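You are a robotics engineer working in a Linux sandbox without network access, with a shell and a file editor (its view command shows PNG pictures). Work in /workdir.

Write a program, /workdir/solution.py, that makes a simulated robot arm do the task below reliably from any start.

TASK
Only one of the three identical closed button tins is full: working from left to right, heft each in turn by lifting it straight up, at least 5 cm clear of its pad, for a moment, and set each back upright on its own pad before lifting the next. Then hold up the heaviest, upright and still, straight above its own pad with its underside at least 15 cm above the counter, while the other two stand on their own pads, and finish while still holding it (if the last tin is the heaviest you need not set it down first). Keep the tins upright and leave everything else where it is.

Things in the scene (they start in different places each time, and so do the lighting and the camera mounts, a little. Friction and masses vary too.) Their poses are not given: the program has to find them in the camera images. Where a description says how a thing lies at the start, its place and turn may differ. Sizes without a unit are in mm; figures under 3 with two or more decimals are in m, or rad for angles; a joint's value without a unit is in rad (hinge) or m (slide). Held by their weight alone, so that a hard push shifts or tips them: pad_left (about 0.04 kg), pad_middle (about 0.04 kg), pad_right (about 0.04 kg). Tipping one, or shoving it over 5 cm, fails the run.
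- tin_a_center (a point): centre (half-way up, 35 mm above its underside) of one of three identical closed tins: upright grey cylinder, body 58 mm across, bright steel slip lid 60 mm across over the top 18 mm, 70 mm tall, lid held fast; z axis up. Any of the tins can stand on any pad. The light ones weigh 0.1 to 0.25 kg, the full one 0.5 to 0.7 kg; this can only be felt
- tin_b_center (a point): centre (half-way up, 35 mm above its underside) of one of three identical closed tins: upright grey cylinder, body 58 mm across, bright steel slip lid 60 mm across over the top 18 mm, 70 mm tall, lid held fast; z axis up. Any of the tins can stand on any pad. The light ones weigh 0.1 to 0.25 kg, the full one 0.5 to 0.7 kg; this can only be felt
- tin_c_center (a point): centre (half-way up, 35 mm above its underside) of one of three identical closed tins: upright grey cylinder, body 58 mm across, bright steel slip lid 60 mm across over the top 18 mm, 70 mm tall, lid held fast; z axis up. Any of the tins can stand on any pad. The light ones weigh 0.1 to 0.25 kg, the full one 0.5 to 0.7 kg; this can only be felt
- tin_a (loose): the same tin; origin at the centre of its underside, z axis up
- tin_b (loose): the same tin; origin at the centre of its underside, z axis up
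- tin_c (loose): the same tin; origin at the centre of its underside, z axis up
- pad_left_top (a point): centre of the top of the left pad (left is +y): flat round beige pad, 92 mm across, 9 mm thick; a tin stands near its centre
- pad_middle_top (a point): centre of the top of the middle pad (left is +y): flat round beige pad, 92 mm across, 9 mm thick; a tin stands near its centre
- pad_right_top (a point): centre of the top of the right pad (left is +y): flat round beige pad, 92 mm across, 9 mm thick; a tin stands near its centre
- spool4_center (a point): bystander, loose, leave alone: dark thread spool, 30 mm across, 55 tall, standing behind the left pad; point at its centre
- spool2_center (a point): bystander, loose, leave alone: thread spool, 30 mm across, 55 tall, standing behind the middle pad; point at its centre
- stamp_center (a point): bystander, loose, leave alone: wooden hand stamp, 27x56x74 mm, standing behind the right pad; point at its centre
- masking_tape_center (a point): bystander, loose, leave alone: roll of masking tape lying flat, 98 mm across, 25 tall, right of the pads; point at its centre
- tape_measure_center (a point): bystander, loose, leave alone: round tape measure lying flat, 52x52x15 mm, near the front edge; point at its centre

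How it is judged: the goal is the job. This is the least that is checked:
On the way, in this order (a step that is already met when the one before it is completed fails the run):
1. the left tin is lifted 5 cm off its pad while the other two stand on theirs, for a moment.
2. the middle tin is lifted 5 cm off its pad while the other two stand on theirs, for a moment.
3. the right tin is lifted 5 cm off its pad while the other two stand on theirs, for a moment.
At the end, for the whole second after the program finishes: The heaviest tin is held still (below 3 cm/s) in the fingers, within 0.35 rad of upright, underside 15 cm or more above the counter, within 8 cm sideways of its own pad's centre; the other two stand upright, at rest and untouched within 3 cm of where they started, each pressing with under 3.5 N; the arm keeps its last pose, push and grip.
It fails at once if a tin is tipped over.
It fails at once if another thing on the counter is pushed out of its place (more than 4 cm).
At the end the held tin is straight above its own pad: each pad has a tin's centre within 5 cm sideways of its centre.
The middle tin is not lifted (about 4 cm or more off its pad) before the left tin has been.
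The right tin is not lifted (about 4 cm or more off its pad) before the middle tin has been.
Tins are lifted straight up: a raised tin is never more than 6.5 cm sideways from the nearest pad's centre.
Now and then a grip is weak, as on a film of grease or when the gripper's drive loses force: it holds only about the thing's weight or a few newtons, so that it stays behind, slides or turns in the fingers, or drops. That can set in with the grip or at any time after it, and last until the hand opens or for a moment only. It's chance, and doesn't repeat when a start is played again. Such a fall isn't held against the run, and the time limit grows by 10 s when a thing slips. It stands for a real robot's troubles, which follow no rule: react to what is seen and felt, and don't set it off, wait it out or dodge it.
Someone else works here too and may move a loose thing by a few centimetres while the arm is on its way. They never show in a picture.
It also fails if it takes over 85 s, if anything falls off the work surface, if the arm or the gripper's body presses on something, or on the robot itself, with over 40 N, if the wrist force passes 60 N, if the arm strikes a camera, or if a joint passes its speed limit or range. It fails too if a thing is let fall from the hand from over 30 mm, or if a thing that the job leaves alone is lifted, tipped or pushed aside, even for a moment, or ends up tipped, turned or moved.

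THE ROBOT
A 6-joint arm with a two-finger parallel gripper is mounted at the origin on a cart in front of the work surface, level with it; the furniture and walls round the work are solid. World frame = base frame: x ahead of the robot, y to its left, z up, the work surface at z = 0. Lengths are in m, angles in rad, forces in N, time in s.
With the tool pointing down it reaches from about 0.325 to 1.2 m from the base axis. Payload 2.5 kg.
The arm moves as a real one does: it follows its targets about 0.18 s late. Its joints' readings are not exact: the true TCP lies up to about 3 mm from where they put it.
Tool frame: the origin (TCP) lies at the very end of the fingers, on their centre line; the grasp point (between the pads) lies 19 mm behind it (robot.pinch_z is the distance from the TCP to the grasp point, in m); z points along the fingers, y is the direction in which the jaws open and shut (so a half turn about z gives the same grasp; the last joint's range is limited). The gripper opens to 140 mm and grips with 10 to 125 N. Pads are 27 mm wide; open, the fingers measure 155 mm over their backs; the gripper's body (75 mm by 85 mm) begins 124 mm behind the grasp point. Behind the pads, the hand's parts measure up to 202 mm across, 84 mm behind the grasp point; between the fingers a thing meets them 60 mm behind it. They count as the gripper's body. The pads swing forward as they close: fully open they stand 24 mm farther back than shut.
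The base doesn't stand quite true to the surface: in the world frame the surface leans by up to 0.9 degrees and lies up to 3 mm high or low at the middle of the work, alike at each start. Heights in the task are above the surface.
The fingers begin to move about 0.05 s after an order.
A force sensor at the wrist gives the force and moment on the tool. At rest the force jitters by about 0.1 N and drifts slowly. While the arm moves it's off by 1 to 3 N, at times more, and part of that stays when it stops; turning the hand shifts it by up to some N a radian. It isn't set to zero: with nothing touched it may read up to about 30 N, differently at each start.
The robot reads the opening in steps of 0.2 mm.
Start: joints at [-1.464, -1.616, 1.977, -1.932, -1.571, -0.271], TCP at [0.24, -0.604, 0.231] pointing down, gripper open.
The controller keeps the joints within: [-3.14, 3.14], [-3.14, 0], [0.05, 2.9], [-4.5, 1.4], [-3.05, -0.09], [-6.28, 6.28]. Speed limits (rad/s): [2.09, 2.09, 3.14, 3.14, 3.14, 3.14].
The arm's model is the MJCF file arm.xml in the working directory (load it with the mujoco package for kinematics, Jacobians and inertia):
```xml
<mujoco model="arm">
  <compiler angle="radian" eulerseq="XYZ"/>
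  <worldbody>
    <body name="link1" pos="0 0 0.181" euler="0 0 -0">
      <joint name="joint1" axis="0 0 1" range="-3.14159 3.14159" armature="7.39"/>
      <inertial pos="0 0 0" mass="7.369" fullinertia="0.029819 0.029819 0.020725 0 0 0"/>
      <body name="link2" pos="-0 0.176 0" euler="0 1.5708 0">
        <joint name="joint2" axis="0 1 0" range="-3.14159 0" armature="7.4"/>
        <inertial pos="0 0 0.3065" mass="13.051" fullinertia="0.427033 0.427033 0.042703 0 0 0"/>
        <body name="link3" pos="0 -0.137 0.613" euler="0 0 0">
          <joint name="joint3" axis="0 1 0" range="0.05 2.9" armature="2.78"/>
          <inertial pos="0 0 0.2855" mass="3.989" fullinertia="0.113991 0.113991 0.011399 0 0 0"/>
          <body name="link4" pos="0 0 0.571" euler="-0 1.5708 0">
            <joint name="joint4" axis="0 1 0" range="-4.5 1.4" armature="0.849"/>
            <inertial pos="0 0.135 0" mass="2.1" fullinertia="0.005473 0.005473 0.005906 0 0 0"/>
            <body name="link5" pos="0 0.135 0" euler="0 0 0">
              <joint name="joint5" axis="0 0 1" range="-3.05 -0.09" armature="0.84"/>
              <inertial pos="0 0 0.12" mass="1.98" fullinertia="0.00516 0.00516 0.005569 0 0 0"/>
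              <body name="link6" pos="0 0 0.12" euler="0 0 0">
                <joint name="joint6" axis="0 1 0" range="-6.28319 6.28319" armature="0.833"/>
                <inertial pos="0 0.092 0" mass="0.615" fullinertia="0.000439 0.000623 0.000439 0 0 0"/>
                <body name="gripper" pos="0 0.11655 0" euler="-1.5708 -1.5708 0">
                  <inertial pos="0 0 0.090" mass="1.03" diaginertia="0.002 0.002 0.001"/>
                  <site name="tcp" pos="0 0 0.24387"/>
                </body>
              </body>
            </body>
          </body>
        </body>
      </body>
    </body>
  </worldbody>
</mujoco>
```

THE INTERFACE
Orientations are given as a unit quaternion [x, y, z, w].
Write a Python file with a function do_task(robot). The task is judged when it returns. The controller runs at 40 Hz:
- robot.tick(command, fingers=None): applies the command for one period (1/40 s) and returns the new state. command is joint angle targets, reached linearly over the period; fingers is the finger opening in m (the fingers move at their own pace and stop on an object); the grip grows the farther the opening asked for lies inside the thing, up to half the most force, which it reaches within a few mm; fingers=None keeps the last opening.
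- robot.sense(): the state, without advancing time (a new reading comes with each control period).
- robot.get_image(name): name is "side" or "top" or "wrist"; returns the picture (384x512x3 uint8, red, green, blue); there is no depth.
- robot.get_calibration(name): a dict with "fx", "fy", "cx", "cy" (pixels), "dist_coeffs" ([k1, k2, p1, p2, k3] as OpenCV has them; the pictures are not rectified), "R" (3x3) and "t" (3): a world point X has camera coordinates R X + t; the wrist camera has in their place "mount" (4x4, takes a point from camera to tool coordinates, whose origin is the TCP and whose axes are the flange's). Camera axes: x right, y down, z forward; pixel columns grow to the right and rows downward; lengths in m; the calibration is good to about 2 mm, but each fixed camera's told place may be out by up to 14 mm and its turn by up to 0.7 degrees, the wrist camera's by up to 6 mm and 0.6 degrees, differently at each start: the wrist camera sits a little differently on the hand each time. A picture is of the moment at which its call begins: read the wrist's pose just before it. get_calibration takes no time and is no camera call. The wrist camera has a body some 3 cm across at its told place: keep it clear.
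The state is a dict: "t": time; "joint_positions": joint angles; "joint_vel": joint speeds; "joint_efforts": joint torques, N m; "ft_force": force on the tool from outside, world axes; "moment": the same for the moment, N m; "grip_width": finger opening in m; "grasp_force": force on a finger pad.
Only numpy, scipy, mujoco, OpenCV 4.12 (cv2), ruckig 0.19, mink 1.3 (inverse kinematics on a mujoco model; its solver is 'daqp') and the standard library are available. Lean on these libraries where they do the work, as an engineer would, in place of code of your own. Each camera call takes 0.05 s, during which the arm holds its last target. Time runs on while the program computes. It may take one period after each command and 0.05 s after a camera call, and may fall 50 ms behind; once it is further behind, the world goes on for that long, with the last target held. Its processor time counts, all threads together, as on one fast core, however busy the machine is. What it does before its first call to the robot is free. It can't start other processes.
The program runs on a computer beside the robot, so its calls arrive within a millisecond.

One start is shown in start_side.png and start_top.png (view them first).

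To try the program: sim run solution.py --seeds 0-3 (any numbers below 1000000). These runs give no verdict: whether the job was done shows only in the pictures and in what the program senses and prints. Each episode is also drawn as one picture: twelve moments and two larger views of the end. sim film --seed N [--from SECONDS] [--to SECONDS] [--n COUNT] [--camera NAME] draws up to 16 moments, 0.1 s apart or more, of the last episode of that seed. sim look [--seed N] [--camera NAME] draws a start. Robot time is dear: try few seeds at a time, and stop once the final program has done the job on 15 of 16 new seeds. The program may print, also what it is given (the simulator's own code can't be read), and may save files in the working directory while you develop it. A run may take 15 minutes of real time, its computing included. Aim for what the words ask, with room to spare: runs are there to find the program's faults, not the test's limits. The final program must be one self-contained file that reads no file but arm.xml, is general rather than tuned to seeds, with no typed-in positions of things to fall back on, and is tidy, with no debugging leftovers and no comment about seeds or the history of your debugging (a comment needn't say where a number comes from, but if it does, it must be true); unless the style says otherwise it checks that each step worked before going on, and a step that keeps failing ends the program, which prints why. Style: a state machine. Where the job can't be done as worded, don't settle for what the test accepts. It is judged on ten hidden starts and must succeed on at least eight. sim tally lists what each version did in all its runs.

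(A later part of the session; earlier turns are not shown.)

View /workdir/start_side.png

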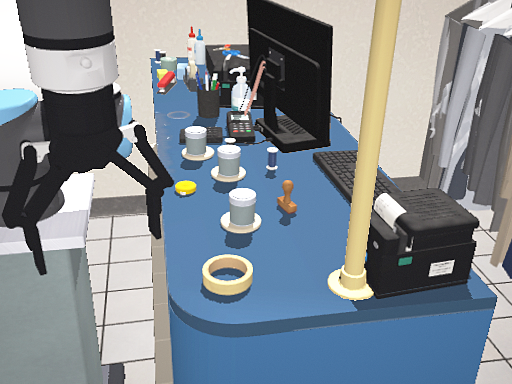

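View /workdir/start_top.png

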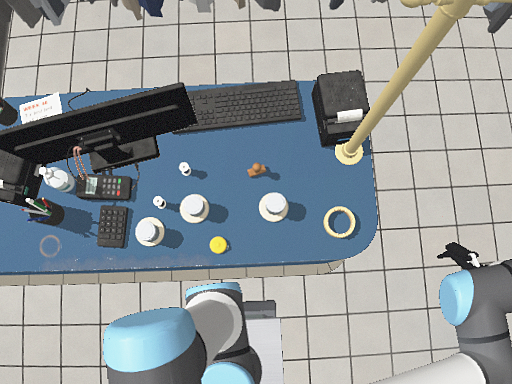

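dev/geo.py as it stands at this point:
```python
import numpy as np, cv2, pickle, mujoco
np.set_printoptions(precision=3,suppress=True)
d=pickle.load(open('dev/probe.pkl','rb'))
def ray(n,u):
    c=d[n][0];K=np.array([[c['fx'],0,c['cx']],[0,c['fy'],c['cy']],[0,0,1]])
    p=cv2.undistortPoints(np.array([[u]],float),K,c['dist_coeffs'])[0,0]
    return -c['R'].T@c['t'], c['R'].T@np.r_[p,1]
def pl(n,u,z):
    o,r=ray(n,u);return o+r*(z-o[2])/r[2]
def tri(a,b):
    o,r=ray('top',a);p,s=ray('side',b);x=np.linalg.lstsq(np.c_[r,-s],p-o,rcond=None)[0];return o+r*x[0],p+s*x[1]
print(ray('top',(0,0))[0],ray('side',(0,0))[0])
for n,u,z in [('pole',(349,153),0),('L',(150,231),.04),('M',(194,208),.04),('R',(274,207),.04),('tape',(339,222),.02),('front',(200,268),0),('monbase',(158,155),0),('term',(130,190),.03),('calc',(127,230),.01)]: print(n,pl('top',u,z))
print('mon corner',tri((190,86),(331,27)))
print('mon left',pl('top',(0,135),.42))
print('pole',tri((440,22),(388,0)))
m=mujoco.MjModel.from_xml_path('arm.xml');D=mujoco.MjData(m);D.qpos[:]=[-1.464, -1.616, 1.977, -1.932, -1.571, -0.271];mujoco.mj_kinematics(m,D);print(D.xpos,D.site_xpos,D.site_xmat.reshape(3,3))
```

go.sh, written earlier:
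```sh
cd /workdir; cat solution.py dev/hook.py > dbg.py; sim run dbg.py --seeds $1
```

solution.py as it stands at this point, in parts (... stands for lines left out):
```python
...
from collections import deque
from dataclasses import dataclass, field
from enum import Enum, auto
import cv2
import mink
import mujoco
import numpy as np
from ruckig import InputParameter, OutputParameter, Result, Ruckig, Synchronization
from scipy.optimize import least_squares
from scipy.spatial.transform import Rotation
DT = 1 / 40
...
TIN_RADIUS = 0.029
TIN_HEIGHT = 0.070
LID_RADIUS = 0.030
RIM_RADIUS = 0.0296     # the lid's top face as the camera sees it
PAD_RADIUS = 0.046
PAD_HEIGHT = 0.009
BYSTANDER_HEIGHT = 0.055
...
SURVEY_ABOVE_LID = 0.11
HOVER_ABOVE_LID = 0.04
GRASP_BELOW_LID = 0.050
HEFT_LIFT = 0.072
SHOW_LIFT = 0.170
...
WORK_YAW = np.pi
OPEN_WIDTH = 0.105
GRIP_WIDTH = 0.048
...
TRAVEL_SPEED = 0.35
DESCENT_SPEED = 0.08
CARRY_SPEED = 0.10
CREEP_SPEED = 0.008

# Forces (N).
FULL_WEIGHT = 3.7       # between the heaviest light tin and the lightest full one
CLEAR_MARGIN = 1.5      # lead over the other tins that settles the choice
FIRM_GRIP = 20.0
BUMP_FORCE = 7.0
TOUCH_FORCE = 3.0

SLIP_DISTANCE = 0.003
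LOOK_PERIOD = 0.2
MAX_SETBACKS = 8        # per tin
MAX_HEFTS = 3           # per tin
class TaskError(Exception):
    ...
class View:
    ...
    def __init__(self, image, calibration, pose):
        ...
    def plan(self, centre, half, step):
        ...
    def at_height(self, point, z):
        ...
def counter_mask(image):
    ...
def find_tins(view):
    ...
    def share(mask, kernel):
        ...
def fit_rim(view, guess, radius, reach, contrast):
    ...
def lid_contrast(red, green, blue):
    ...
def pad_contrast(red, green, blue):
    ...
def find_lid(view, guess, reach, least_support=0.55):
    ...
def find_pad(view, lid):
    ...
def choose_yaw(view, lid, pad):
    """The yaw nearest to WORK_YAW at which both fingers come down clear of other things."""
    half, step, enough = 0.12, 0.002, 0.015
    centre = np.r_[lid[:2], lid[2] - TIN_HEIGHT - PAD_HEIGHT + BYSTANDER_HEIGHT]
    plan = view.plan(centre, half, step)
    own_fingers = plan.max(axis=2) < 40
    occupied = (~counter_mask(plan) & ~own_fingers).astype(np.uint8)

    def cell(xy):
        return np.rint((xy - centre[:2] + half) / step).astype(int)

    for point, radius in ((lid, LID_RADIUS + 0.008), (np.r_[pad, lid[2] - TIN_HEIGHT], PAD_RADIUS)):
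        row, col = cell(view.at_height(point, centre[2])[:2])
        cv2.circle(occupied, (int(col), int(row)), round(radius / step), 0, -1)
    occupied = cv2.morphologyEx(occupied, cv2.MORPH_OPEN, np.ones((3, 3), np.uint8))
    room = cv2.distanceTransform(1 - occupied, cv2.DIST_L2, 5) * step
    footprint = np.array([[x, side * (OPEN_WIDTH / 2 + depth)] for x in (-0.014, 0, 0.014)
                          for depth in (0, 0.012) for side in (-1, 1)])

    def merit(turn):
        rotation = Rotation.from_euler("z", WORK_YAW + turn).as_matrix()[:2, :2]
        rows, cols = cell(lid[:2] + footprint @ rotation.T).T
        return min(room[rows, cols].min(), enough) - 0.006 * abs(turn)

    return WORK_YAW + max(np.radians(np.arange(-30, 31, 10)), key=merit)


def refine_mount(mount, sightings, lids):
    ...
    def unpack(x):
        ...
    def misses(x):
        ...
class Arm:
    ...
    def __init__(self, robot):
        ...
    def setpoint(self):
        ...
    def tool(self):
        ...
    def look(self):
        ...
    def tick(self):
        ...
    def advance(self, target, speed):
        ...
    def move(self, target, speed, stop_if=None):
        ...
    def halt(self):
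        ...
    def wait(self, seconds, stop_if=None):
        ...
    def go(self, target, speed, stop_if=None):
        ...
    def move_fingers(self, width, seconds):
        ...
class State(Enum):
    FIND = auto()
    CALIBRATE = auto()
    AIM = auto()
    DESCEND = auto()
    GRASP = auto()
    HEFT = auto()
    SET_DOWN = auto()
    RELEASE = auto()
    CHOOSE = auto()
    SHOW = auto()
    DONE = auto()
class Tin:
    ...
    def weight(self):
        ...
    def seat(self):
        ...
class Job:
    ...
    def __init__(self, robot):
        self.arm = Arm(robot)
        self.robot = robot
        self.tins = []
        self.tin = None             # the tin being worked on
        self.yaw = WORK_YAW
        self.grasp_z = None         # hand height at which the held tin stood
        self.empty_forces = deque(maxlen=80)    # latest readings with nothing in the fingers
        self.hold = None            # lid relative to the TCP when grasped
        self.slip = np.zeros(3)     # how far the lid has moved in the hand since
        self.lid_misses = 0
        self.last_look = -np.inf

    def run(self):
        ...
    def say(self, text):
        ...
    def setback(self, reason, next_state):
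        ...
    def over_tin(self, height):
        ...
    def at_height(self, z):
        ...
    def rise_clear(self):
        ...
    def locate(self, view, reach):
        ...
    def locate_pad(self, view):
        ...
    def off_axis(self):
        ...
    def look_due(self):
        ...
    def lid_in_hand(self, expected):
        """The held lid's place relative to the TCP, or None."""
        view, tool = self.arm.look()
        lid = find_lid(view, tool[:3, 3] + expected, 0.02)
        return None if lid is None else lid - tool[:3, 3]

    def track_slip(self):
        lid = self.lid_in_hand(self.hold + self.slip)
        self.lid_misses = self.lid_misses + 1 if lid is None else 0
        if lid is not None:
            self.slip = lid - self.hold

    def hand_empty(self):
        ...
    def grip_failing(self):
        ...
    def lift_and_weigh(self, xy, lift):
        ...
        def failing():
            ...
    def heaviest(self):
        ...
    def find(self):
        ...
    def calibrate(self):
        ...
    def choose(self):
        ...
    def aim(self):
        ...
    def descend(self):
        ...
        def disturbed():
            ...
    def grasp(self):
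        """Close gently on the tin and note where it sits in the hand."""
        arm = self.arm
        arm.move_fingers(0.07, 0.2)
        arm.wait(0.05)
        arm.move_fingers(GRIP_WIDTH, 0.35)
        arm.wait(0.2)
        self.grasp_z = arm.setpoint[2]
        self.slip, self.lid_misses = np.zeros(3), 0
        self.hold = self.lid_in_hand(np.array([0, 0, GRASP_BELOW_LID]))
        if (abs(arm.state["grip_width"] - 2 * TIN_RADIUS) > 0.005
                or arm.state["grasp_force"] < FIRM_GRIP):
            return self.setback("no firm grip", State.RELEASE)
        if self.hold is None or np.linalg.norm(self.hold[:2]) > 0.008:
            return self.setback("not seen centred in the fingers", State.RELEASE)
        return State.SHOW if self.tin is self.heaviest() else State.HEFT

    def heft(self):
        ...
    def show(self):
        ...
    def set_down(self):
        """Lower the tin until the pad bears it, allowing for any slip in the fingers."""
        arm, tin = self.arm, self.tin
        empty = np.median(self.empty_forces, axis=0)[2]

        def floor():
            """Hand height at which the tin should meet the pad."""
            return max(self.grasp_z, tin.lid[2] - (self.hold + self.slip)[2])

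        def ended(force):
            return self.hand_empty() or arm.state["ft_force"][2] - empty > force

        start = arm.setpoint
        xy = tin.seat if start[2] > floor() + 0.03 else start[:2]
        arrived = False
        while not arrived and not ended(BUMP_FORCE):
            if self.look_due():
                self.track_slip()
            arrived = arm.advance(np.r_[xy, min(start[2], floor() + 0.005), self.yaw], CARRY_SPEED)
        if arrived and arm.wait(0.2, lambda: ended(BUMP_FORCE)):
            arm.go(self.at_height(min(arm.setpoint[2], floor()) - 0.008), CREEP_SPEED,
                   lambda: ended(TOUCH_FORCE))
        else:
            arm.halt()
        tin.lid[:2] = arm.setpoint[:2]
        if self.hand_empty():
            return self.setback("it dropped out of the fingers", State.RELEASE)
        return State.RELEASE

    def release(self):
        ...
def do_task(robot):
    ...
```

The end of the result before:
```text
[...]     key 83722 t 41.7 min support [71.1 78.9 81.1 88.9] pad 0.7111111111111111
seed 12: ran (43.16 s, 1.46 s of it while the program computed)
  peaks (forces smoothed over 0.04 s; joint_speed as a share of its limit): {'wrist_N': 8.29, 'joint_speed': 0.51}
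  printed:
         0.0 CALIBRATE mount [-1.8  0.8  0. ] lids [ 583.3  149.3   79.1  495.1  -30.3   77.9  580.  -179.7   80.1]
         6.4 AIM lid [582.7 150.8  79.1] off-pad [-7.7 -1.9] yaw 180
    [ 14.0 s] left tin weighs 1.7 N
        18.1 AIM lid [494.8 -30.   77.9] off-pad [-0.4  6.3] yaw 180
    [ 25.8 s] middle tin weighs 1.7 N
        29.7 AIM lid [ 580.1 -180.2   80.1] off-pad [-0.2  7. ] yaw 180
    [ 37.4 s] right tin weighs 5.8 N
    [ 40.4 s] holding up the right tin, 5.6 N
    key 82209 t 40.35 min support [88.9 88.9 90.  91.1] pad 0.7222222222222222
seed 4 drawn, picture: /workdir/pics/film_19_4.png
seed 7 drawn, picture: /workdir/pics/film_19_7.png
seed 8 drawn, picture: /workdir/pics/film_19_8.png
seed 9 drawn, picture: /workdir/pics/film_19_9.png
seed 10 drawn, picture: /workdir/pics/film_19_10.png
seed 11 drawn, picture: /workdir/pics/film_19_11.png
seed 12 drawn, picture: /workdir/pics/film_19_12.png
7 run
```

```bash
cd /workdir; sim film --seed 7 --from 23.2 --to 25.4 --n 12 --camera wrist; sim film --seed 11 --from 7 --to 18 --n 6 --camera side
python - <<'E'
import pickle,numpy as np
np.set_printoptions(precision=4,suppress=True,linewidth=200)
L=pickle.load(open('/workdir/dev/L_94110.pkl','rb'));T=np.array(L['tick'])
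print(T[(T[:,0]>23.3)&(T[:,0]<25.1)][:,[0,3,7,8,9,10,11,12,13]])
E
```

View /workdir/pics/film_19_11.png

```text
picture: /workdir/pics/part_1_7.png
picture: /workdir/pics/part_2_11.png
[[23.325   0.0281  0.0284  0.276  -8.5727  7.3722  0.0581 61.8581  0.048 ]
 [23.35    0.0281  0.0284  0.296  -8.5414  7.3888  0.0581 61.8586  0.048 ]
 [23.375   0.0281  0.0284  1.3819 -8.4823  5.1438  0.0581 62.2252  0.048 ]
 [23.4     0.0281  0.0284  0.9805 -8.5252  5.9025  0.0581 62.2137  0.048 ]
 [23.425   0.0281  0.0284  0.8068 -8.4509  6.0592  0.0581 62.2222  0.048 ]
 [23.45    0.0281  0.0284  0.8995 -8.5131  6.1064  0.0581 62.2255  0.048 ]
 [23.475   0.0281  0.0284  0.8408 -8.495   6.1251  0.0581 62.2278  0.048 ]
 [23.55    0.0281  0.0283  3.2014 -8.7373  1.7747  0.0585 45.8187  0.048 ]
 [23.625   0.0281  0.0283  3.0679 -8.601   2.1675  0.0585 42.7165  0.048 ]
 [23.65    0.0283  0.0283  3.0377 -8.6581  2.1348  0.0585 42.6234  0.048 ]
 [23.675   0.0286  0.0283  3.321  -8.6826  1.5328  0.0585 42.622   0.048 ]
 [23.7     0.0291  0.0283  3.0933 -8.8731  0.5755  0.0585 42.6353  0.048 ]
 [23.725   0.0298  0.0283  2.811  -9.0575 -0.7863  0.0585 42.5742  0.048 ]
 [23.75    0.0308  0.0284  2.535  -8.9485 -2.857   0.0585 42.3864  0.048 ]
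 [23.775   0.0321  0.0285  2.1827 -8.9217 -3.3819  0.0585 42.2568  0.048 ]
 [23.85    0.0336  0.0294  1.7436 -9.2301 -3.14    0.0585 41.3195  0.048 ]
 [23.875   0.0353  0.0299  1.9744 -9.2685 -3.2025  0.0585 40.9297  0.048 ]
 [23.9     0.0373  0.0304  1.7133 -9.1932 -3.6578  0.0585 40.4586  0.048 ]
 [23.925   0.0395  0.0311  1.5678 -9.3582 -3.6796  0.0585 39.8657  0.048 ]
 [23.95    0.0419  0.0319  1.4318 -9.4585 -3.7534  0.0585 39.1275  0.048 ]
 [23.975   0.0443  0.033   1.5442 -9.3425 -3.4212  0.0585 38.2322  0.048 ]
 [24.05    0.0356  0.037   0.9887 -9.3784 -1.9937  0.0585 34.9884  0.048 ]
 [24.075   0.0356  0.0379  1.4217 -9.4205 -0.5136  0.0585 34.1516  0.048 ]
 [24.1     0.0356  0.0384  1.1832 -9.0019 -1.0889  0.0585 33.8437  0.048 ]
 [24.125   0.0354  0.0383  0.2156 -8.8518  4.4297  0.0585 34.2389  0.048 ]
 [24.15    0.0351  0.0382  0.7824 -8.6145  4.9788  0.0585 34.3519  0.048 ]
 [24.175   0.0347  0.0379  1.4694 -8.4951  5.2399  0.0585 34.5357  0.048 ]
 [24.2     0.0343  0.0376  1.7246 -8.3635  5.14    0.0585 34.7846  0.048 ]
 [24.275   0.0339  0.0365  1.7294 -8.0019  5.9908  0.0583 42.0506  0.048 ]
 [24.3     0.0335  0.0362  1.704  -8.1763  6.3379  0.0583 42.3629  0.048 ]
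 [24.325   0.0332  0.0358  1.5518 -8.1511  6.1312  0.0583 42.6675  0.048 ]
 [24.35    0.0331  0.0355  1.6067 -8.2143  6.1783  0.0583 42.97    0.048 ]
 [24.375   0.0331  0.0352  1.3928 -8.3381  6.0382  0.0583 43.2653  0.048 ]
 [24.4     0.0331  0.0349  1.5287 -8.3037  5.786   0.0583 43.5415  0.048 ]
 [24.425   0.0331  0.0346  1.496  -8.4672  5.8388  0.0583 43.7916  0.048 ]
 [24.45    0.0331  0.0344  1.3101 -8.4906  5.938   0.0583 44.0061  0.048 ]
 [24.475   0.0331  0.0342  1.4208 -8.6315  5.949   0.0583 44.1901  0.048 ]
 [24.5     0.0331  0.0341  1.4855 -8.5284  5.9794  0.0583 44.3425  0.048 ]
 [24.525   0.0331  0.0339  1.4465 -8.6957  6.0123  0.0583 44.4667  0.048 ]
 [24.55    0.0331  0.0338  1.3501 -8.5909  6.0033  0.0583 44.5741  0.048 ]
 [24.575   0.0331  0.0338  1.2658 -8.5785  6.0778  0.0583 44.6673  0.048 ]
 [24.6     0.0331  0.0337  1.3659 -8.5495  6.0453  0.0583 44.742   0.048 ]
 [24.625   0.033   0.0336  1.2927 -8.4655  6.1332  0.0583 44.7975  0.048 ]
 [24.65    0.0336  0.0336  1.3    -8.4043  6.128   0.0583 44.8441  0.048 ]
 [24.675   0.0336  0.0336  1.1244 -8.472   5.964   0.0583 44.8736  0.0595]
 [24.7     0.0336  0.0336  0.7623 -8.5166  5.6912  0.0583 44.8886  0.0607]
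 [24.725   0.0336  0.0335  1.5979 -9.401  -1.0316  0.0593 13.6321  0.0619]
 [24.75    0.0336  0.0334  1.012  -9.1522  0.5865  0.0606  0.      0.0631]
 [24.775   0.0336  0.0334  1.2959 -9.0995  0.7046  0.0616  0.      0.0644]
 [24.8     0.0336  0.0334  1.3932 -9.2323  0.7935  0.0628  0.      0.0656]
 [24.825   0.0336  0.0335  1.4076 -9.1207  0.8124  0.0641  0.      0.0668]
 [24.85    0.0336  0.0335  1.4153 -9.1366  0.8551  0.0653  0.      0.068 ]
 [24.875   0.0336  0.0335  1.4919 -9.2476  0.7742  0.0665  0.      0.105 ]
 [24.9     0.0336  0.0335  1.5361 -9.3115  0.7334  0.0678  0.      0.105 ]
 [24.925   0.0336  0.0336  1.556  -9.2916  0.923   0.0721  0.      0.105 ]
 [24.95    0.0336  0.0336  1.5572 -9.1782  1.0303  0.0779  0.      0.105 ]
 [24.975   0.0336  0.0336  1.5497 -9.1912  1.0251  0.084   0.      0.105 ]
 [25.      0.0336  0.0336  1.5913 -9.1863  1.0783  0.0904  0.      0.105 ]
 [25.025   0.0336  0.0336  1.5151 -9.2785  1.1459  0.0966  0.      0.105 ]
 [25.05    0.0336  0.0336  1.494  -9.3104  1.0312  0.1026  0.      0.105 ]]
```

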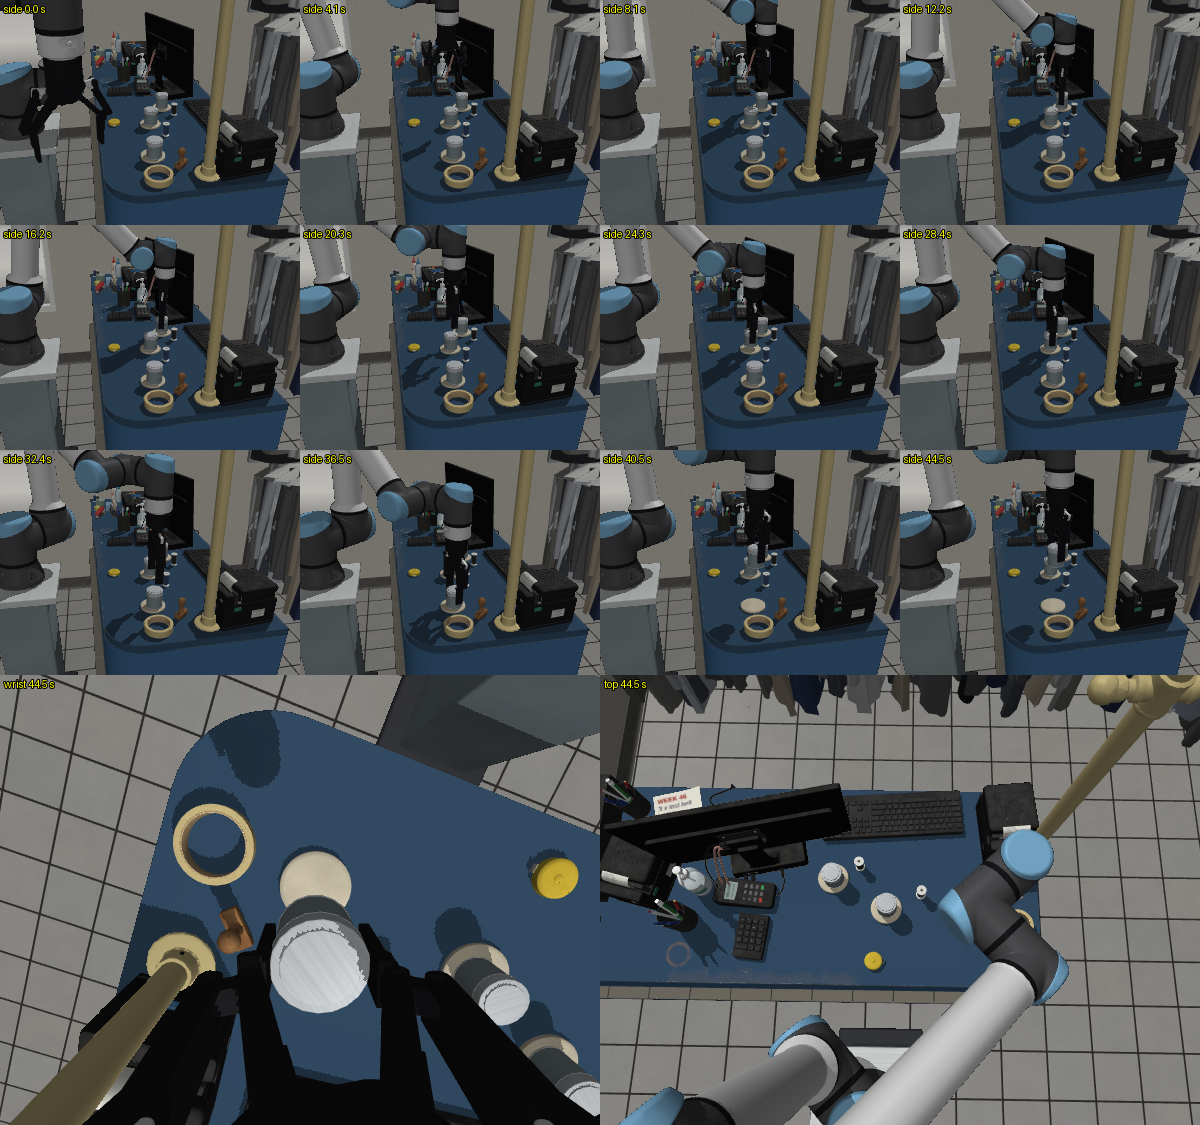

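View /workdir/pics/part_1_7.png

View /workdir/pics/part_2_11.png

```bash
cd /workdir; python - <<'E'
import cv2,pickle,numpy as np
d=pickle.load(open('dev/probe.pkl','rb'))
cv2.imwrite('dev/z.png',np.hstack([cv2.resize(d['side'][1][:200,200:400,::-1],None,fx=4,fy=4,interpolation=cv2.INTER_CUBIC),cv2.resize(d['top'][1][50:250,20:220,::-1],None,fx=4,fy=4,interpolation=cv2.INTER_CUBIC)]))
E
```

View /workdir/dev/z.png

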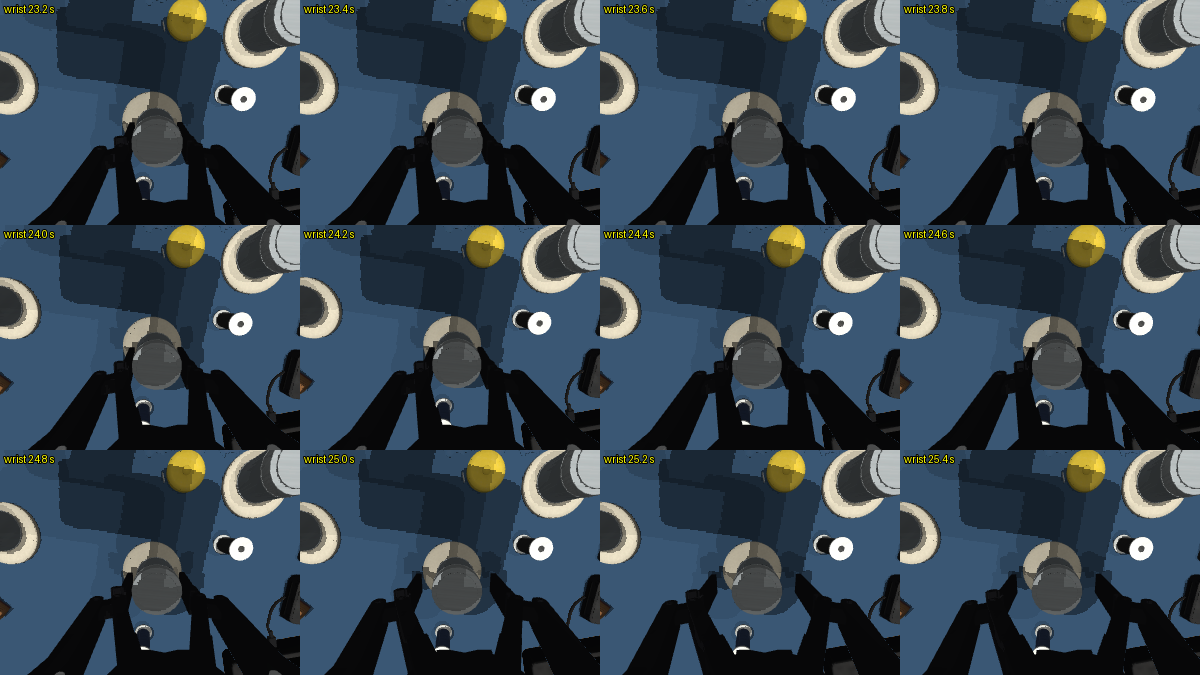

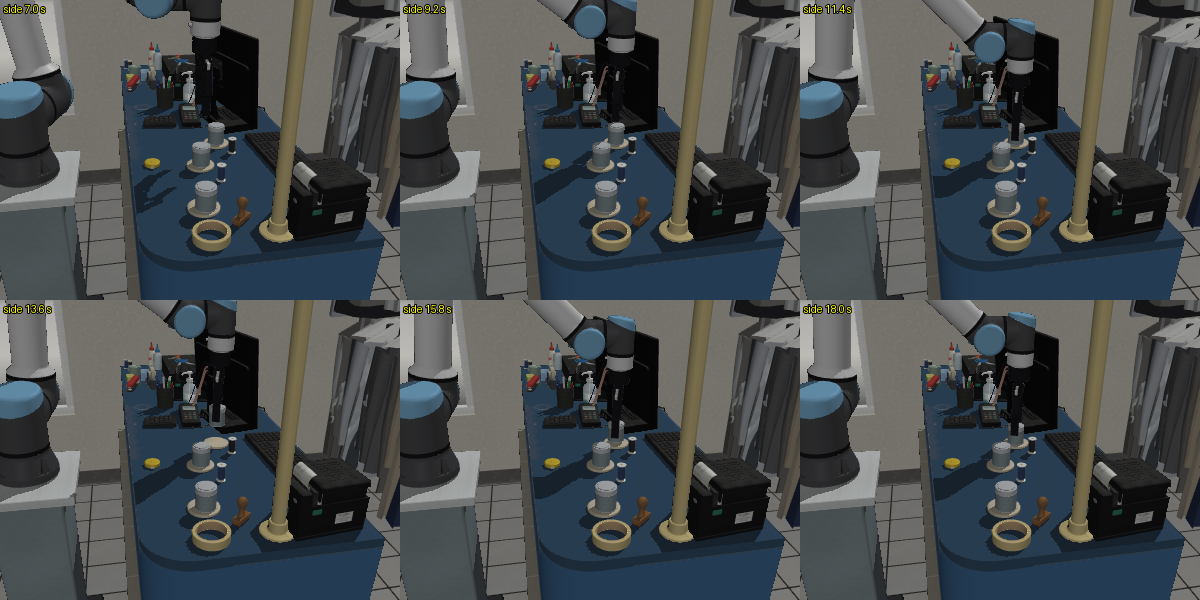

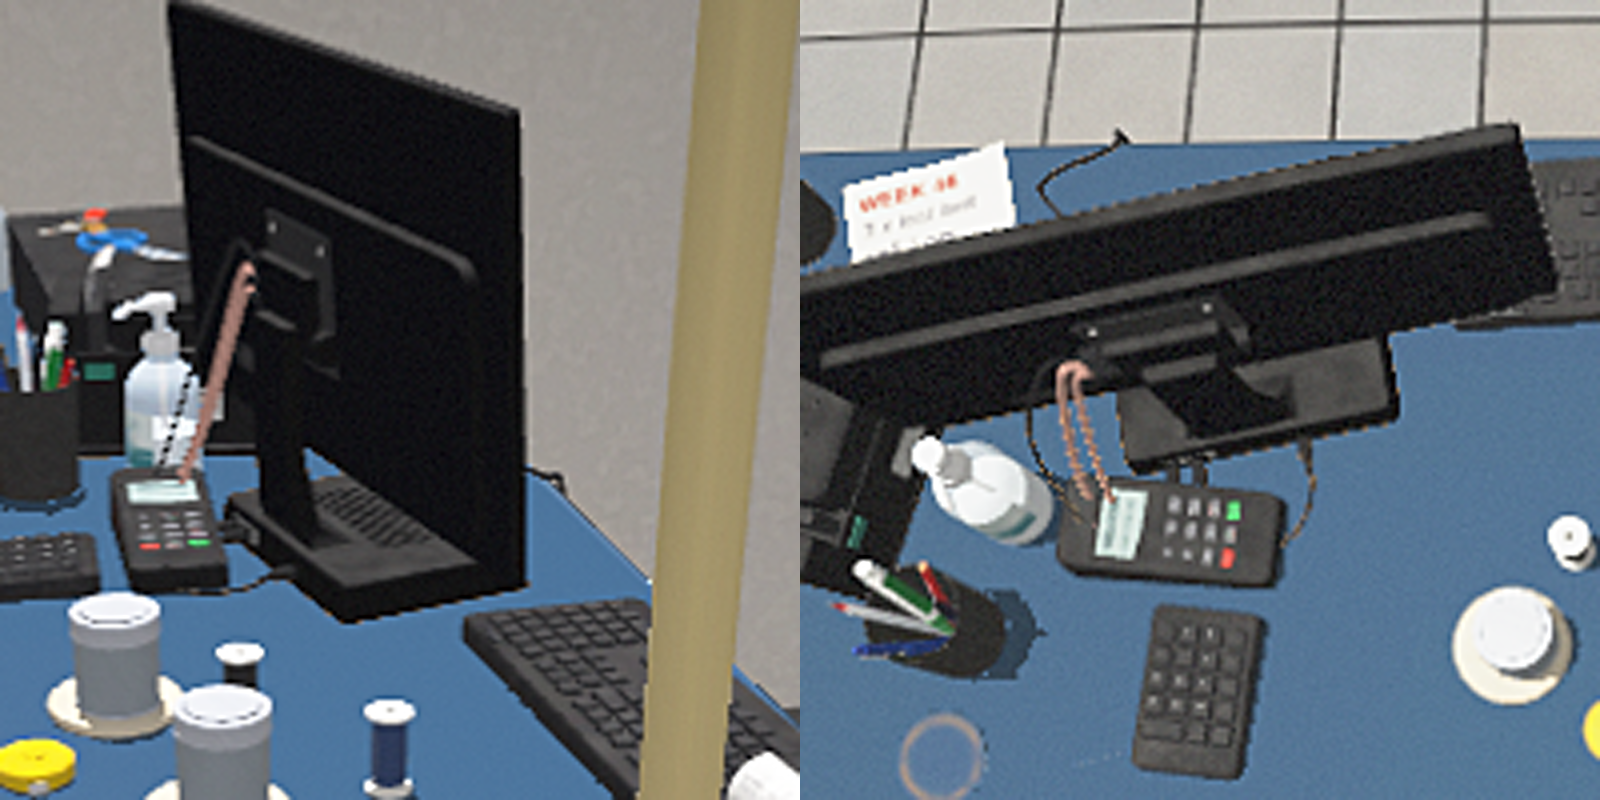

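```bash
cd /workdir; sed -i '/^print(ray/,$d' dev/geo.py; cat >> dev/geo.py <<'E'
T=lambda u,v:((u-800)/4+20,v/4+50);S=lambda u,v:(u/4+200,v/4)
print('mon top right',tri(T(1518,125),S(518,110)))
print('mon bot right',tri(T(1556,288),S(526,583)))
print('bulge top right',tri(T(1485,218),S(472,275)))
print('bulge top left',tri(T(825,358),S(192,143)))
print('base near corner top',tri(T(1398,400),S(340,588)))
print('vesa',tri(T(1210,307),S(321,252)))
print('neck base',pl('top',T(1290,410),.035),pl('top',T(1190,435),.035))
print('terminal',tri(T(1228,558),S(150,546)),tri(T(1233,510),S(198,543)))
print('pole',pl('top',(361,160),0))
E
python dev/geo.py
```

```text
mon top right (array([0.754, 0.063, 0.389]), array([0.743, 0.066, 0.384]))
mon bot right (array([0.772, 0.071, 0.075]), array([0.765, 0.072, 0.073]))
bulge top right (array([0.741, 0.098, 0.282]), array([0.729, 0.1  , 0.277]))
bulge top left (array([0.65 , 0.544, 0.284]), array([0.636, 0.546, 0.279]))
base near corner top (array([0.695, 0.201, 0.033]), array([0.671, 0.204, 0.026]))
vesa (array([0.691, 0.288, 0.254]), array([0.678, 0.291, 0.25 ]))
neck base [0.687 0.288 0.035] [0.668 0.368 0.035]
terminal (array([0.569, 0.335, 0.024]), array([0.554, 0.336, 0.021])) (array([0.608, 0.333, 0.024]), array([0.592, 0.334, 0.02 ]))
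pole [ 0.666 -0.42   0.   ]
```

```bash
cd /workdir; python - <<'E'
import pickle,glob,numpy as np
for f in glob.glob('dev/L_*'):
    L=pickle.load(open(f,'rb'));T=np.array(L['tick']);ev=L['ev']+[(99,'')]
    print([round(T[(T[:,0]>a)&(T[:,0]<b),12].min()) for (a,n),(b,_) in zip(ev,ev[1:]) if n in('HEFT','SHOW')])
s=open('solution.py').read()
def rep(a,b):
    global s
    assert s.count(a)==1,a
    s=s.replace(a,b)
rep("FIRM_GRIP = 20.0","FIRM_GRIP = 50.0        # a sound grip presses with about 62")
rep("0.12, 0.002, 0.015","0.12, 0.002, 0.012")
rep("""    own_fingers = plan.max(axis=2) < 40
    occupied = (~counter_mask(plan) & ~own_fingers).astype(np.uint8)
""","""    hue, saturation, value = cv2.split(cv2.cvtColor(plan, cv2.COLOR_RGB2HSV))
    # Dark things (the fingers, keypads) and beige or yellow ones (pads, tapes) are not
    # counted: those on the counter lie lower than the fingertips go.
    low = (value < 80) | ((hue > 18) & (hue < 38) & (saturation > 15))
    occupied = (~counter_mask(plan) & ~low).astype(np.uint8)
""")
rep("""            return max(self.grasp_z, tin.lid[2] - (self.hold + self.slip)[2])
""","""            return max(self.grasp_z + self.slide, tin.lid[2] - self.hold[2])
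""")
rep("""        self.lid_misses = 0
""","""        self.slide = 0.0            # the most by which the tin may have sunk in the fingers
        self.lid_misses = 0
""")
rep("self.slip, self.lid_misses = np.zeros(3), 0","self.slip, self.slide, self.lid_misses = np.zeros(3), 0.0, 0")
rep('''        """The held lid's place relative to the TCP, or None."""
        view, tool = self.arm.look()
        lid = find_lid(view, tool[:3, 3] + expected, 0.02)
        return None if lid is None else lid - tool[:3, 3]
''','''        """Places of the held lid (None if unseen) and of the camera, relative to the TCP."""
        view, tool = self.arm.look()
        lid = find_lid(view, tool[:3, 3] + expected, 0.02)
        return None if lid is None else lid - tool[:3, 3], view.origin - tool[:3, 3]
''')
rep("""        lid = self.lid_in_hand(self.hold + self.slip)
        self.lid_misses = self.lid_misses + 1 if lid is None else 0
        if lid is not None:
            self.slip = lid - self.hold
""","""        lid, camera = self.lid_in_hand(self.hold - [0, 0, self.slide])
        if lid is None:
            self.lid_misses += 1
            return
        self.lid_misses, self.slip = 0, lid - self.hold
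        # A tin sliding straight down stays as far to the side of the camera as it was.
        ray = lid - camera
        sighted = camera + ray * np.linalg.norm((self.hold - camera)[:2]) / np.linalg.norm(ray[:2])
        self.slide = np.clip(self.hold[2] - min(lid[2], sighted[2]), 0, GRASP_BELOW_LID)
""")
rep("self.hold = self.lid_in_hand(","self.hold, _ = self.lid_in_hand(")
rep("floor()) - 0.008)","floor()) - 0.012)")
open('solution.py','w').write(s)
E
rm dev/L_*; bash dev/go.sh 13-20
```

```text
[62, 38, 62, 62, 62]
[62, 62, 62, 63]
[62, 62, 62, 63]
[62, 62, 62, 63]
[62, 62, 62, 62]
[62, 62, 62, 62]
[62, 62, 52, 62]
seed 13: ran (57.69 s, 1.99 s of it while the program computed)
  peaks (forces smoothed over 0.04 s; joint_speed as a share of its limit): {'wrist_N': 8.32, 'joint_speed': 0.5}
  printed:
         0.0 CALIBRATE mount [-0.6 -2.5 -0.3] lids [ 588.9  175.2   77.6  506.7  -32.9   77.7  571.9 -220.3   81.5]
         6.5 AIM lid [590.4 176.4  77.6] off-pad [-6.9  1.4] yaw 180
    [ 11.7 s] left tin: the grip failed while hefting
        11.6 HEFT slip [0. 0. 0.] miss 0
        11.7 SET_DOWN slip [-0.3 -0.   0.6] dz 0.2 Fmax 3.6
        12.1 RELEASE lid [590.5 176.5  77.6] off-pad [-6.8  1.5]
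        13.3 GRASP hold [-0.4  0.2 50.8] w 58.1 f 62 dF [-1.2 -0.3  5.3]
    [ 16.8 s] left tin weighs 6.4 N
        14.2 HEFT slip [-0.3 -0.   0.3] miss 0
        16.8 SET_DOWN slip [-0.2 -0.   0.3] dz 0.3 Fmax 8.1
        19.5 RELEASE lid [590.3 176.7  77.6] off-pad [-7.1  1.7]
        21.0 AIM lid [506.7 -33.1  77.7] off-pad [-4.1 -4.3] yaw 180
    [ 28.7 s] middle tin weighs 1.4 N
        32.7 AIM lid [ 572.7 -222.3   81.5] off-pad [-4.9  4.2] yaw 180
    [ 40.4 s] right tin weighs 1.8 N
        44.7 AIM lid [590.5 176.7  77.6] off-pad [-6.9  1.7] yaw 180
        49.5 GRASP hold [-0.9  0.1 51.2] w 58.1 f 62 dF [-1.7 -0.3  5.8]
    [ 54.4 s] holding up the left tin, 6.1 N
        50.4 SHOW slip [-0.  -0.   0.1] miss 0
    key 51352 t 54.35 min support [65.6 66.7 66.7 66.7] pad 0.7333333333333333
seed 14: ran (54.39 s, 1.69 s of it while the program computed)
  peaks (forces smoothed over 0.04 s; joint_speed as a share of its limit): {'wrist_N': 9.38, 'joint_speed': 0.5}
  printed:
         0.0 CALIBRATE mount [ 0.9 -0.7 -1.6] lids [ 586.6  131.7   78.8  505.4  -77.8   77.8  419.5 -246.7   78. ]
         6.3 AIM lid [586.2 132.5  78.8] off-pad [-2.5  3.8] yaw 180
    [ 14.0 s] left tin weighs 1.6 N
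        18.1 AIM lid [506.3 -77.9  77.8] off-pad [-5.3  1. ] yaw 180
    [ 25.8 s] middle tin weighs 6.0 N
        29.9 AIM lid [ 418.6 -248.    78. ] off-pad [0.1 5.9] yaw 150
    [ 38.0 s] right tin weighs 1.7 N
        42.4 AIM lid [505.6 -77.2  77.8] off-pad [-6.1  1.6] yaw 180
    [ 51.4 s] holding up the middle tin, 6.3 N
    key 66862 t 51.35 min support [70.  70.  73.3 73.3] pad 0.7
seed 15: ran (54.8 s, 1.75 s of it while the program computed)
  peaks (forces smoothed over 0.04 s; joint_speed as a share of its limit): {'wrist_N': 8.33, 'joint_speed': 0.5}
  printed:
         0.0 CALIBRATE mount [-0.   5.1  0.1] lids [ 577.6  177.8   79.3  497.8  -82.8   78.2  440.  -204.2   79.6]
         6.3 AIM lid [577.2 180.1  79.3] off-pad [3.3 4. ] yaw 170
    [ 14.4 s] left tin weighs 6.3 N
        18.4 AIM lid [497.  -82.8  78.2] off-pad [-4.9 -2.3] yaw 180
    [ 26.4 s] middle tin weighs 1.4 N
        30.3 AIM lid [ 438.4 -205.6   79.6] off-pad [-4.4  6. ] yaw 180
    [ 37.9 s] right tin weighs 1.4 N
        42.1 AIM lid [575.7 180.4  79.3] off-pad [1.9 4.3] yaw 180
    [ 51.7 s] holding up the left tin, 6.4 N
    key 95995 t 51.7 min support [87.8 90.  90.  90. ] pad 0.7111111111111111
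seed 16: ran (53.49 s, 1.84 s of it while the program computed)
  peaks (forces smoothed over 0.04 s; joint_speed as a share of its limit): {'wrist_N': 7.94, 'joint_speed': 0.5}
  printed:
         0.0 CALIBRATE mount [ 2.8  0.6 -1.2] lids [ 544.2  188.    78.6  546.    15.7   78.3  481.6 -132.5   78.3]
         6.5 AIM lid [543.4 188.9  78.6] off-pad [-4.8  4.3] yaw 180
    [ 14.2 s] left tin weighs 1.0 N
        18.1 AIM lid [545.9  15.7  78.3] off-pad [ 4.  -1.5] yaw 180
    [ 25.7 s] middle tin weighs 5.6 N
        29.8 AIM lid [ 481.4 -133.5   78.3] off-pad [6.  1.1] yaw 180
    [ 37.4 s] right tin weighs 2.2 N
        41.4 AIM lid [545.1  15.5  78.3] off-pad [ 3.3 -1.7] yaw 180
    [ 50.3 s] holding up the middle tin, 5.5 N
    key 95897 t 50.3 min support [81.1 84.4 84.4 84.4] pad 0.7
seed 17: ran (54.57 s, 1.77 s of it while the program computed)
  peaks (forces smoothed over 0.04 s; joint_speed as a share of its limit): {'wrist_N': 8.79, 'joint_speed': 0.5}
  printed:
         0.0 CALIBRATE mount [-2.6  0.  -0.2] lids [ 543.   213.7   78.2  482.3   78.5   77.5  541.7 -176.9   81.3]
         6.7 AIM lid [541.8 214.4  78.2] off-pad [-2.7  9. ] yaw 180
    [ 11.8 s] left tin: the grip failed while hefting
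        11.7 HEFT slip [0. 0. 0.] miss 0
        11.8 SET_DOWN slip [-0.2 -0.1  0.6] dz -12.0 Fmax 2.3
        14.0 RELEASE lid [541.5 213.7  78.2] off-pad [-3.   8.3]
        15.7 GRASP hold [-0.7 -0.7 51.1] w 58.1 f 62 dF [-0.7  0.2  5.9]
    [ 19.2 s] left tin weighs 1.3 N
        16.6 HEFT slip [ 0.1  0.  -0. ] miss 0
        19.2 SET_DOWN slip [ 0.1  0.  -0.2] dz 0.4 Fmax 9.8
        21.8 RELEASE lid [541.8 213.5  78.2] off-pad [-2.5  8.3]
        23.2 AIM lid [482.1  78.3  77.5] off-pad [-0.3  1.6] yaw 180
    [ 30.7 s] middle tin weighs 1.3 N
        34.6 AIM lid [ 543.7 -179.3   81.3] off-pad [-5.8 -1.1] yaw 180
    [ 39.9 s] right tin: no firm grip
        39.0 GRASP hold [-0.4 -0.7 48.7] w 59.3 f 15 dF [ 1.  -0.5  0.7]
        39.9 RELEASE lid [ 543.2 -180.2   81.3] off-pad [-6.4 -2. ]
        41.2 GRASP hold [ 0.5 -0.6 48.2] w 57.9 f 62 dF [-1.2  1.   6.6]
    [ 42.8 s] right tin: the grip failed while hefting
        42.1 HEFT slip [ 0.  -0.1 -0. ] miss 0
        42.8 SET_DOWN slip [ -0.3   0.1 -15.2] dz 12.9 Fmax 5.5
        43.2 RELEASE lid [ 542.6 -180.8   81.3] off-pad [-6.9 -2.5]
        45.0 GRASP hold [ 0.4 -0.6 48.1] w 57.9 f 62 dF [-0.9  0.6  6.6]
    [ 48.4 s] right tin weighs 5.7 N
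        45.8 HEFT slip [ 0.  -0.1 -0.1] miss 0
    [ 51.5 s] holding up the right tin, 5.6 N
        48.4 SHOW slip [ 0.1 -0.1  0. ] miss 0
    key 55466 t 51.45 min support [90. 90. 90. 90.] pad 0.7333333333333333
seed 18: ran (59.35 s, 0.97 s of it while the program computed)
  peaks (forces smoothed over 0.04 s; joint_speed as a share of its limit): {'wrist_N': 8.13, 'joint_speed': 0.51}
  printed:
         0.0 CALIBRATE mount [ 1.7 -1.3  0.5] lids [ 534.9  209.3   80.8  547.8  -28.5   79.6  410.9 -258.4   77.3]
         6.4 AIM lid [533.2 212.6  80.8] off-pad [6.3 0.3] yaw 160
    [ 14.6 s] left tin weighs 5.4 N
        18.9 AIM lid [547.6 -29.3  79.6] off-pad [2.  1.7] yaw 180
    [ 26.7 s] middle tin weighs 1.2 N
        30.8 AIM lid [ 411.2 -260.7   77.3] off-pad [-6.4  2.4] yaw 180
    [ 36.0 s] right tin: no firm grip
        35.2 GRASP hold [ 0.4 -0.1 49. ] w 59.5 f 8 dF [ 0.4 -0.3  0.1]
        36.0 RELEASE lid [ 411.2 -261.    77.3] off-pad [-6.4  2.1]
    [ 38.1 s] right tin: no firm grip
        37.3 GRASP hold [ 0.4 -0.1 49.2] w 59.5 f 9 dF [-0.  -0.   0.1]
        38.1 RELEASE lid [ 411.2 -261.3   77.3] off-pad [-6.4  1.9]
        39.4 GRASP hold [ 0.5 -0.2 48.6] w 58.1 f 62 dF [-0.   0.4  6.1]
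    [ 42.9 s] right tin weighs 2.0 N
        40.3 HEFT slip [ 0.  -0.  -0.3] miss 0
        42.9 SET_DOWN slip [ 0.1 -0.  -0.3] dz 0.4 Fmax 9.7
        45.5 RELEASE lid [ 411.2 -261.7   77.3] off-pad [-6.3  1.4]
        47.0 AIM lid [532.3 212.3  80.8] off-pad [5.6 0.1] yaw 170
    [ 57.0 s] holding up the left tin, 5.4 N
    key 88089 t 57.025 min support [66.7 67.8 67.8 68.9] pad 0.7111111111111111
seed 19: ran (57.35 s, 2.02 s of it while the program computed)
  peaks (forces smoothed over 0.04 s; joint_speed as a share of its limit): {'wrist_N': 9.0, 'joint_speed': 0.55}
  printed:
         0.0 CALIBRATE mount [ 0.   2.2 -2.6] lids [ 601.   167.3   79.4  489.3  -40.5   76.5  391.  -205.6   77.4]
         8.0 AIM lid [599.8 169.6  79.4] off-pad [-0.5  2. ] yaw 150
    [ 16.3 s] left tin weighs 4.9 N
        20.4 AIM lid [489.6 -40.6  76.5] off-pad [-2.2 -0.2] yaw 150
    [ 28.6 s] middle tin weighs 1.2 N
        32.5 AIM lid [ 391.2 -208.2   77.4] off-pad [-9.5 -1.1] yaw 180
    [ 40.2 s] right tin weighs 1.7 N
        44.4 AIM lid [599.3 169.2  79.4] off-pad [-0.8  1.8] yaw 180
    [ 54.0 s] holding up the left tin, 5.3 N
    key 67391 t 53.975 min support [36.7 66.7 67.8 72.2] pad 0.7222222222222222
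seed 20: ran (61.88 s, 1.03 s of it while the program computed)
  peaks (forces smoothed over 0.04 s; joint_speed as a share of its limit): {'wrist_N': 9.46, 'joint_speed': 0.5}
  printed:
         0.0 CALIBRATE mount [-0.8 -0.3 -1.1] lids [ 486.5  108.7   78.1  423.7 -124.4   76.9  509.4 -257.8   80.1]
         6.1 AIM lid [486.9 111.3  78.1] off-pad [-7.  -4.5] yaw 150
    [ 14.4 s] left tin weighs 5.2 N
        18.4 AIM lid [ 422.5 -124.2   76.9] off-pad [ 2.1 -6.8] yaw 180
    [ 26.2 s] middle tin weighs 2.0 N
        30.2 AIM lid [ 508.9 -258.6   80.1] off-pad [-2.7  1.8] yaw 180
    [ 37.8 s] right tin: the grip failed while hefting
        35.2 HEFT slip [-0.  -0.   0.1] miss 0
        37.8 SET_DOWN slip [ 0.2  0.  -3.8] dz 4.0 Fmax 8.6
        40.2 RELEASE lid [ 508.3 -257.5   80.1] off-pad [-3.3  2.9]
        41.8 GRASP hold [ 1.   0.3 47.1] w 57.9 f 62 dF [-0.7  0.8  6.1]
    [ 45.2 s] right tin weighs 1.8 N
        42.6 HEFT slip [ 0.1  0.1 -0. ] miss 0
        45.2 SET_DOWN slip [ 0.1  0.1 -0.1] dz 0.4 Fmax 9.4
        48.0 RELEASE lid [ 508.5 -257.6   80.1] off-pad [-3.   2.7]
        49.5 AIM lid [486.6 111.7  78.1] off-pad [-7.2 -4.2] yaw 150
    [ 59.5 s] holding up the left tin, 5.2 N
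    key 96490 t 59.5 min support [71.1 72.2 73.3 74.4] pad 0.7111111111111111
seed 13 drawn, picture: /workdir/pics/film_27_13.png
seed 14 drawn, picture: /workdir/pics/film_27_14.png
seed 15 drawn, picture: /workdir/pics/film_27_15.png
seed 16 drawn, picture: /workdir/pics/film_27_16.png
seed 17 drawn, picture: /workdir/pics/film_27_17.png
seed 18 drawn, picture: /workdir/pics/film_27_18.png
seed 19 drawn, picture: /workdir/pics/film_27_19.png
seed 20 drawn, picture: /workdir/pics/film_27_20.png
8 run
```

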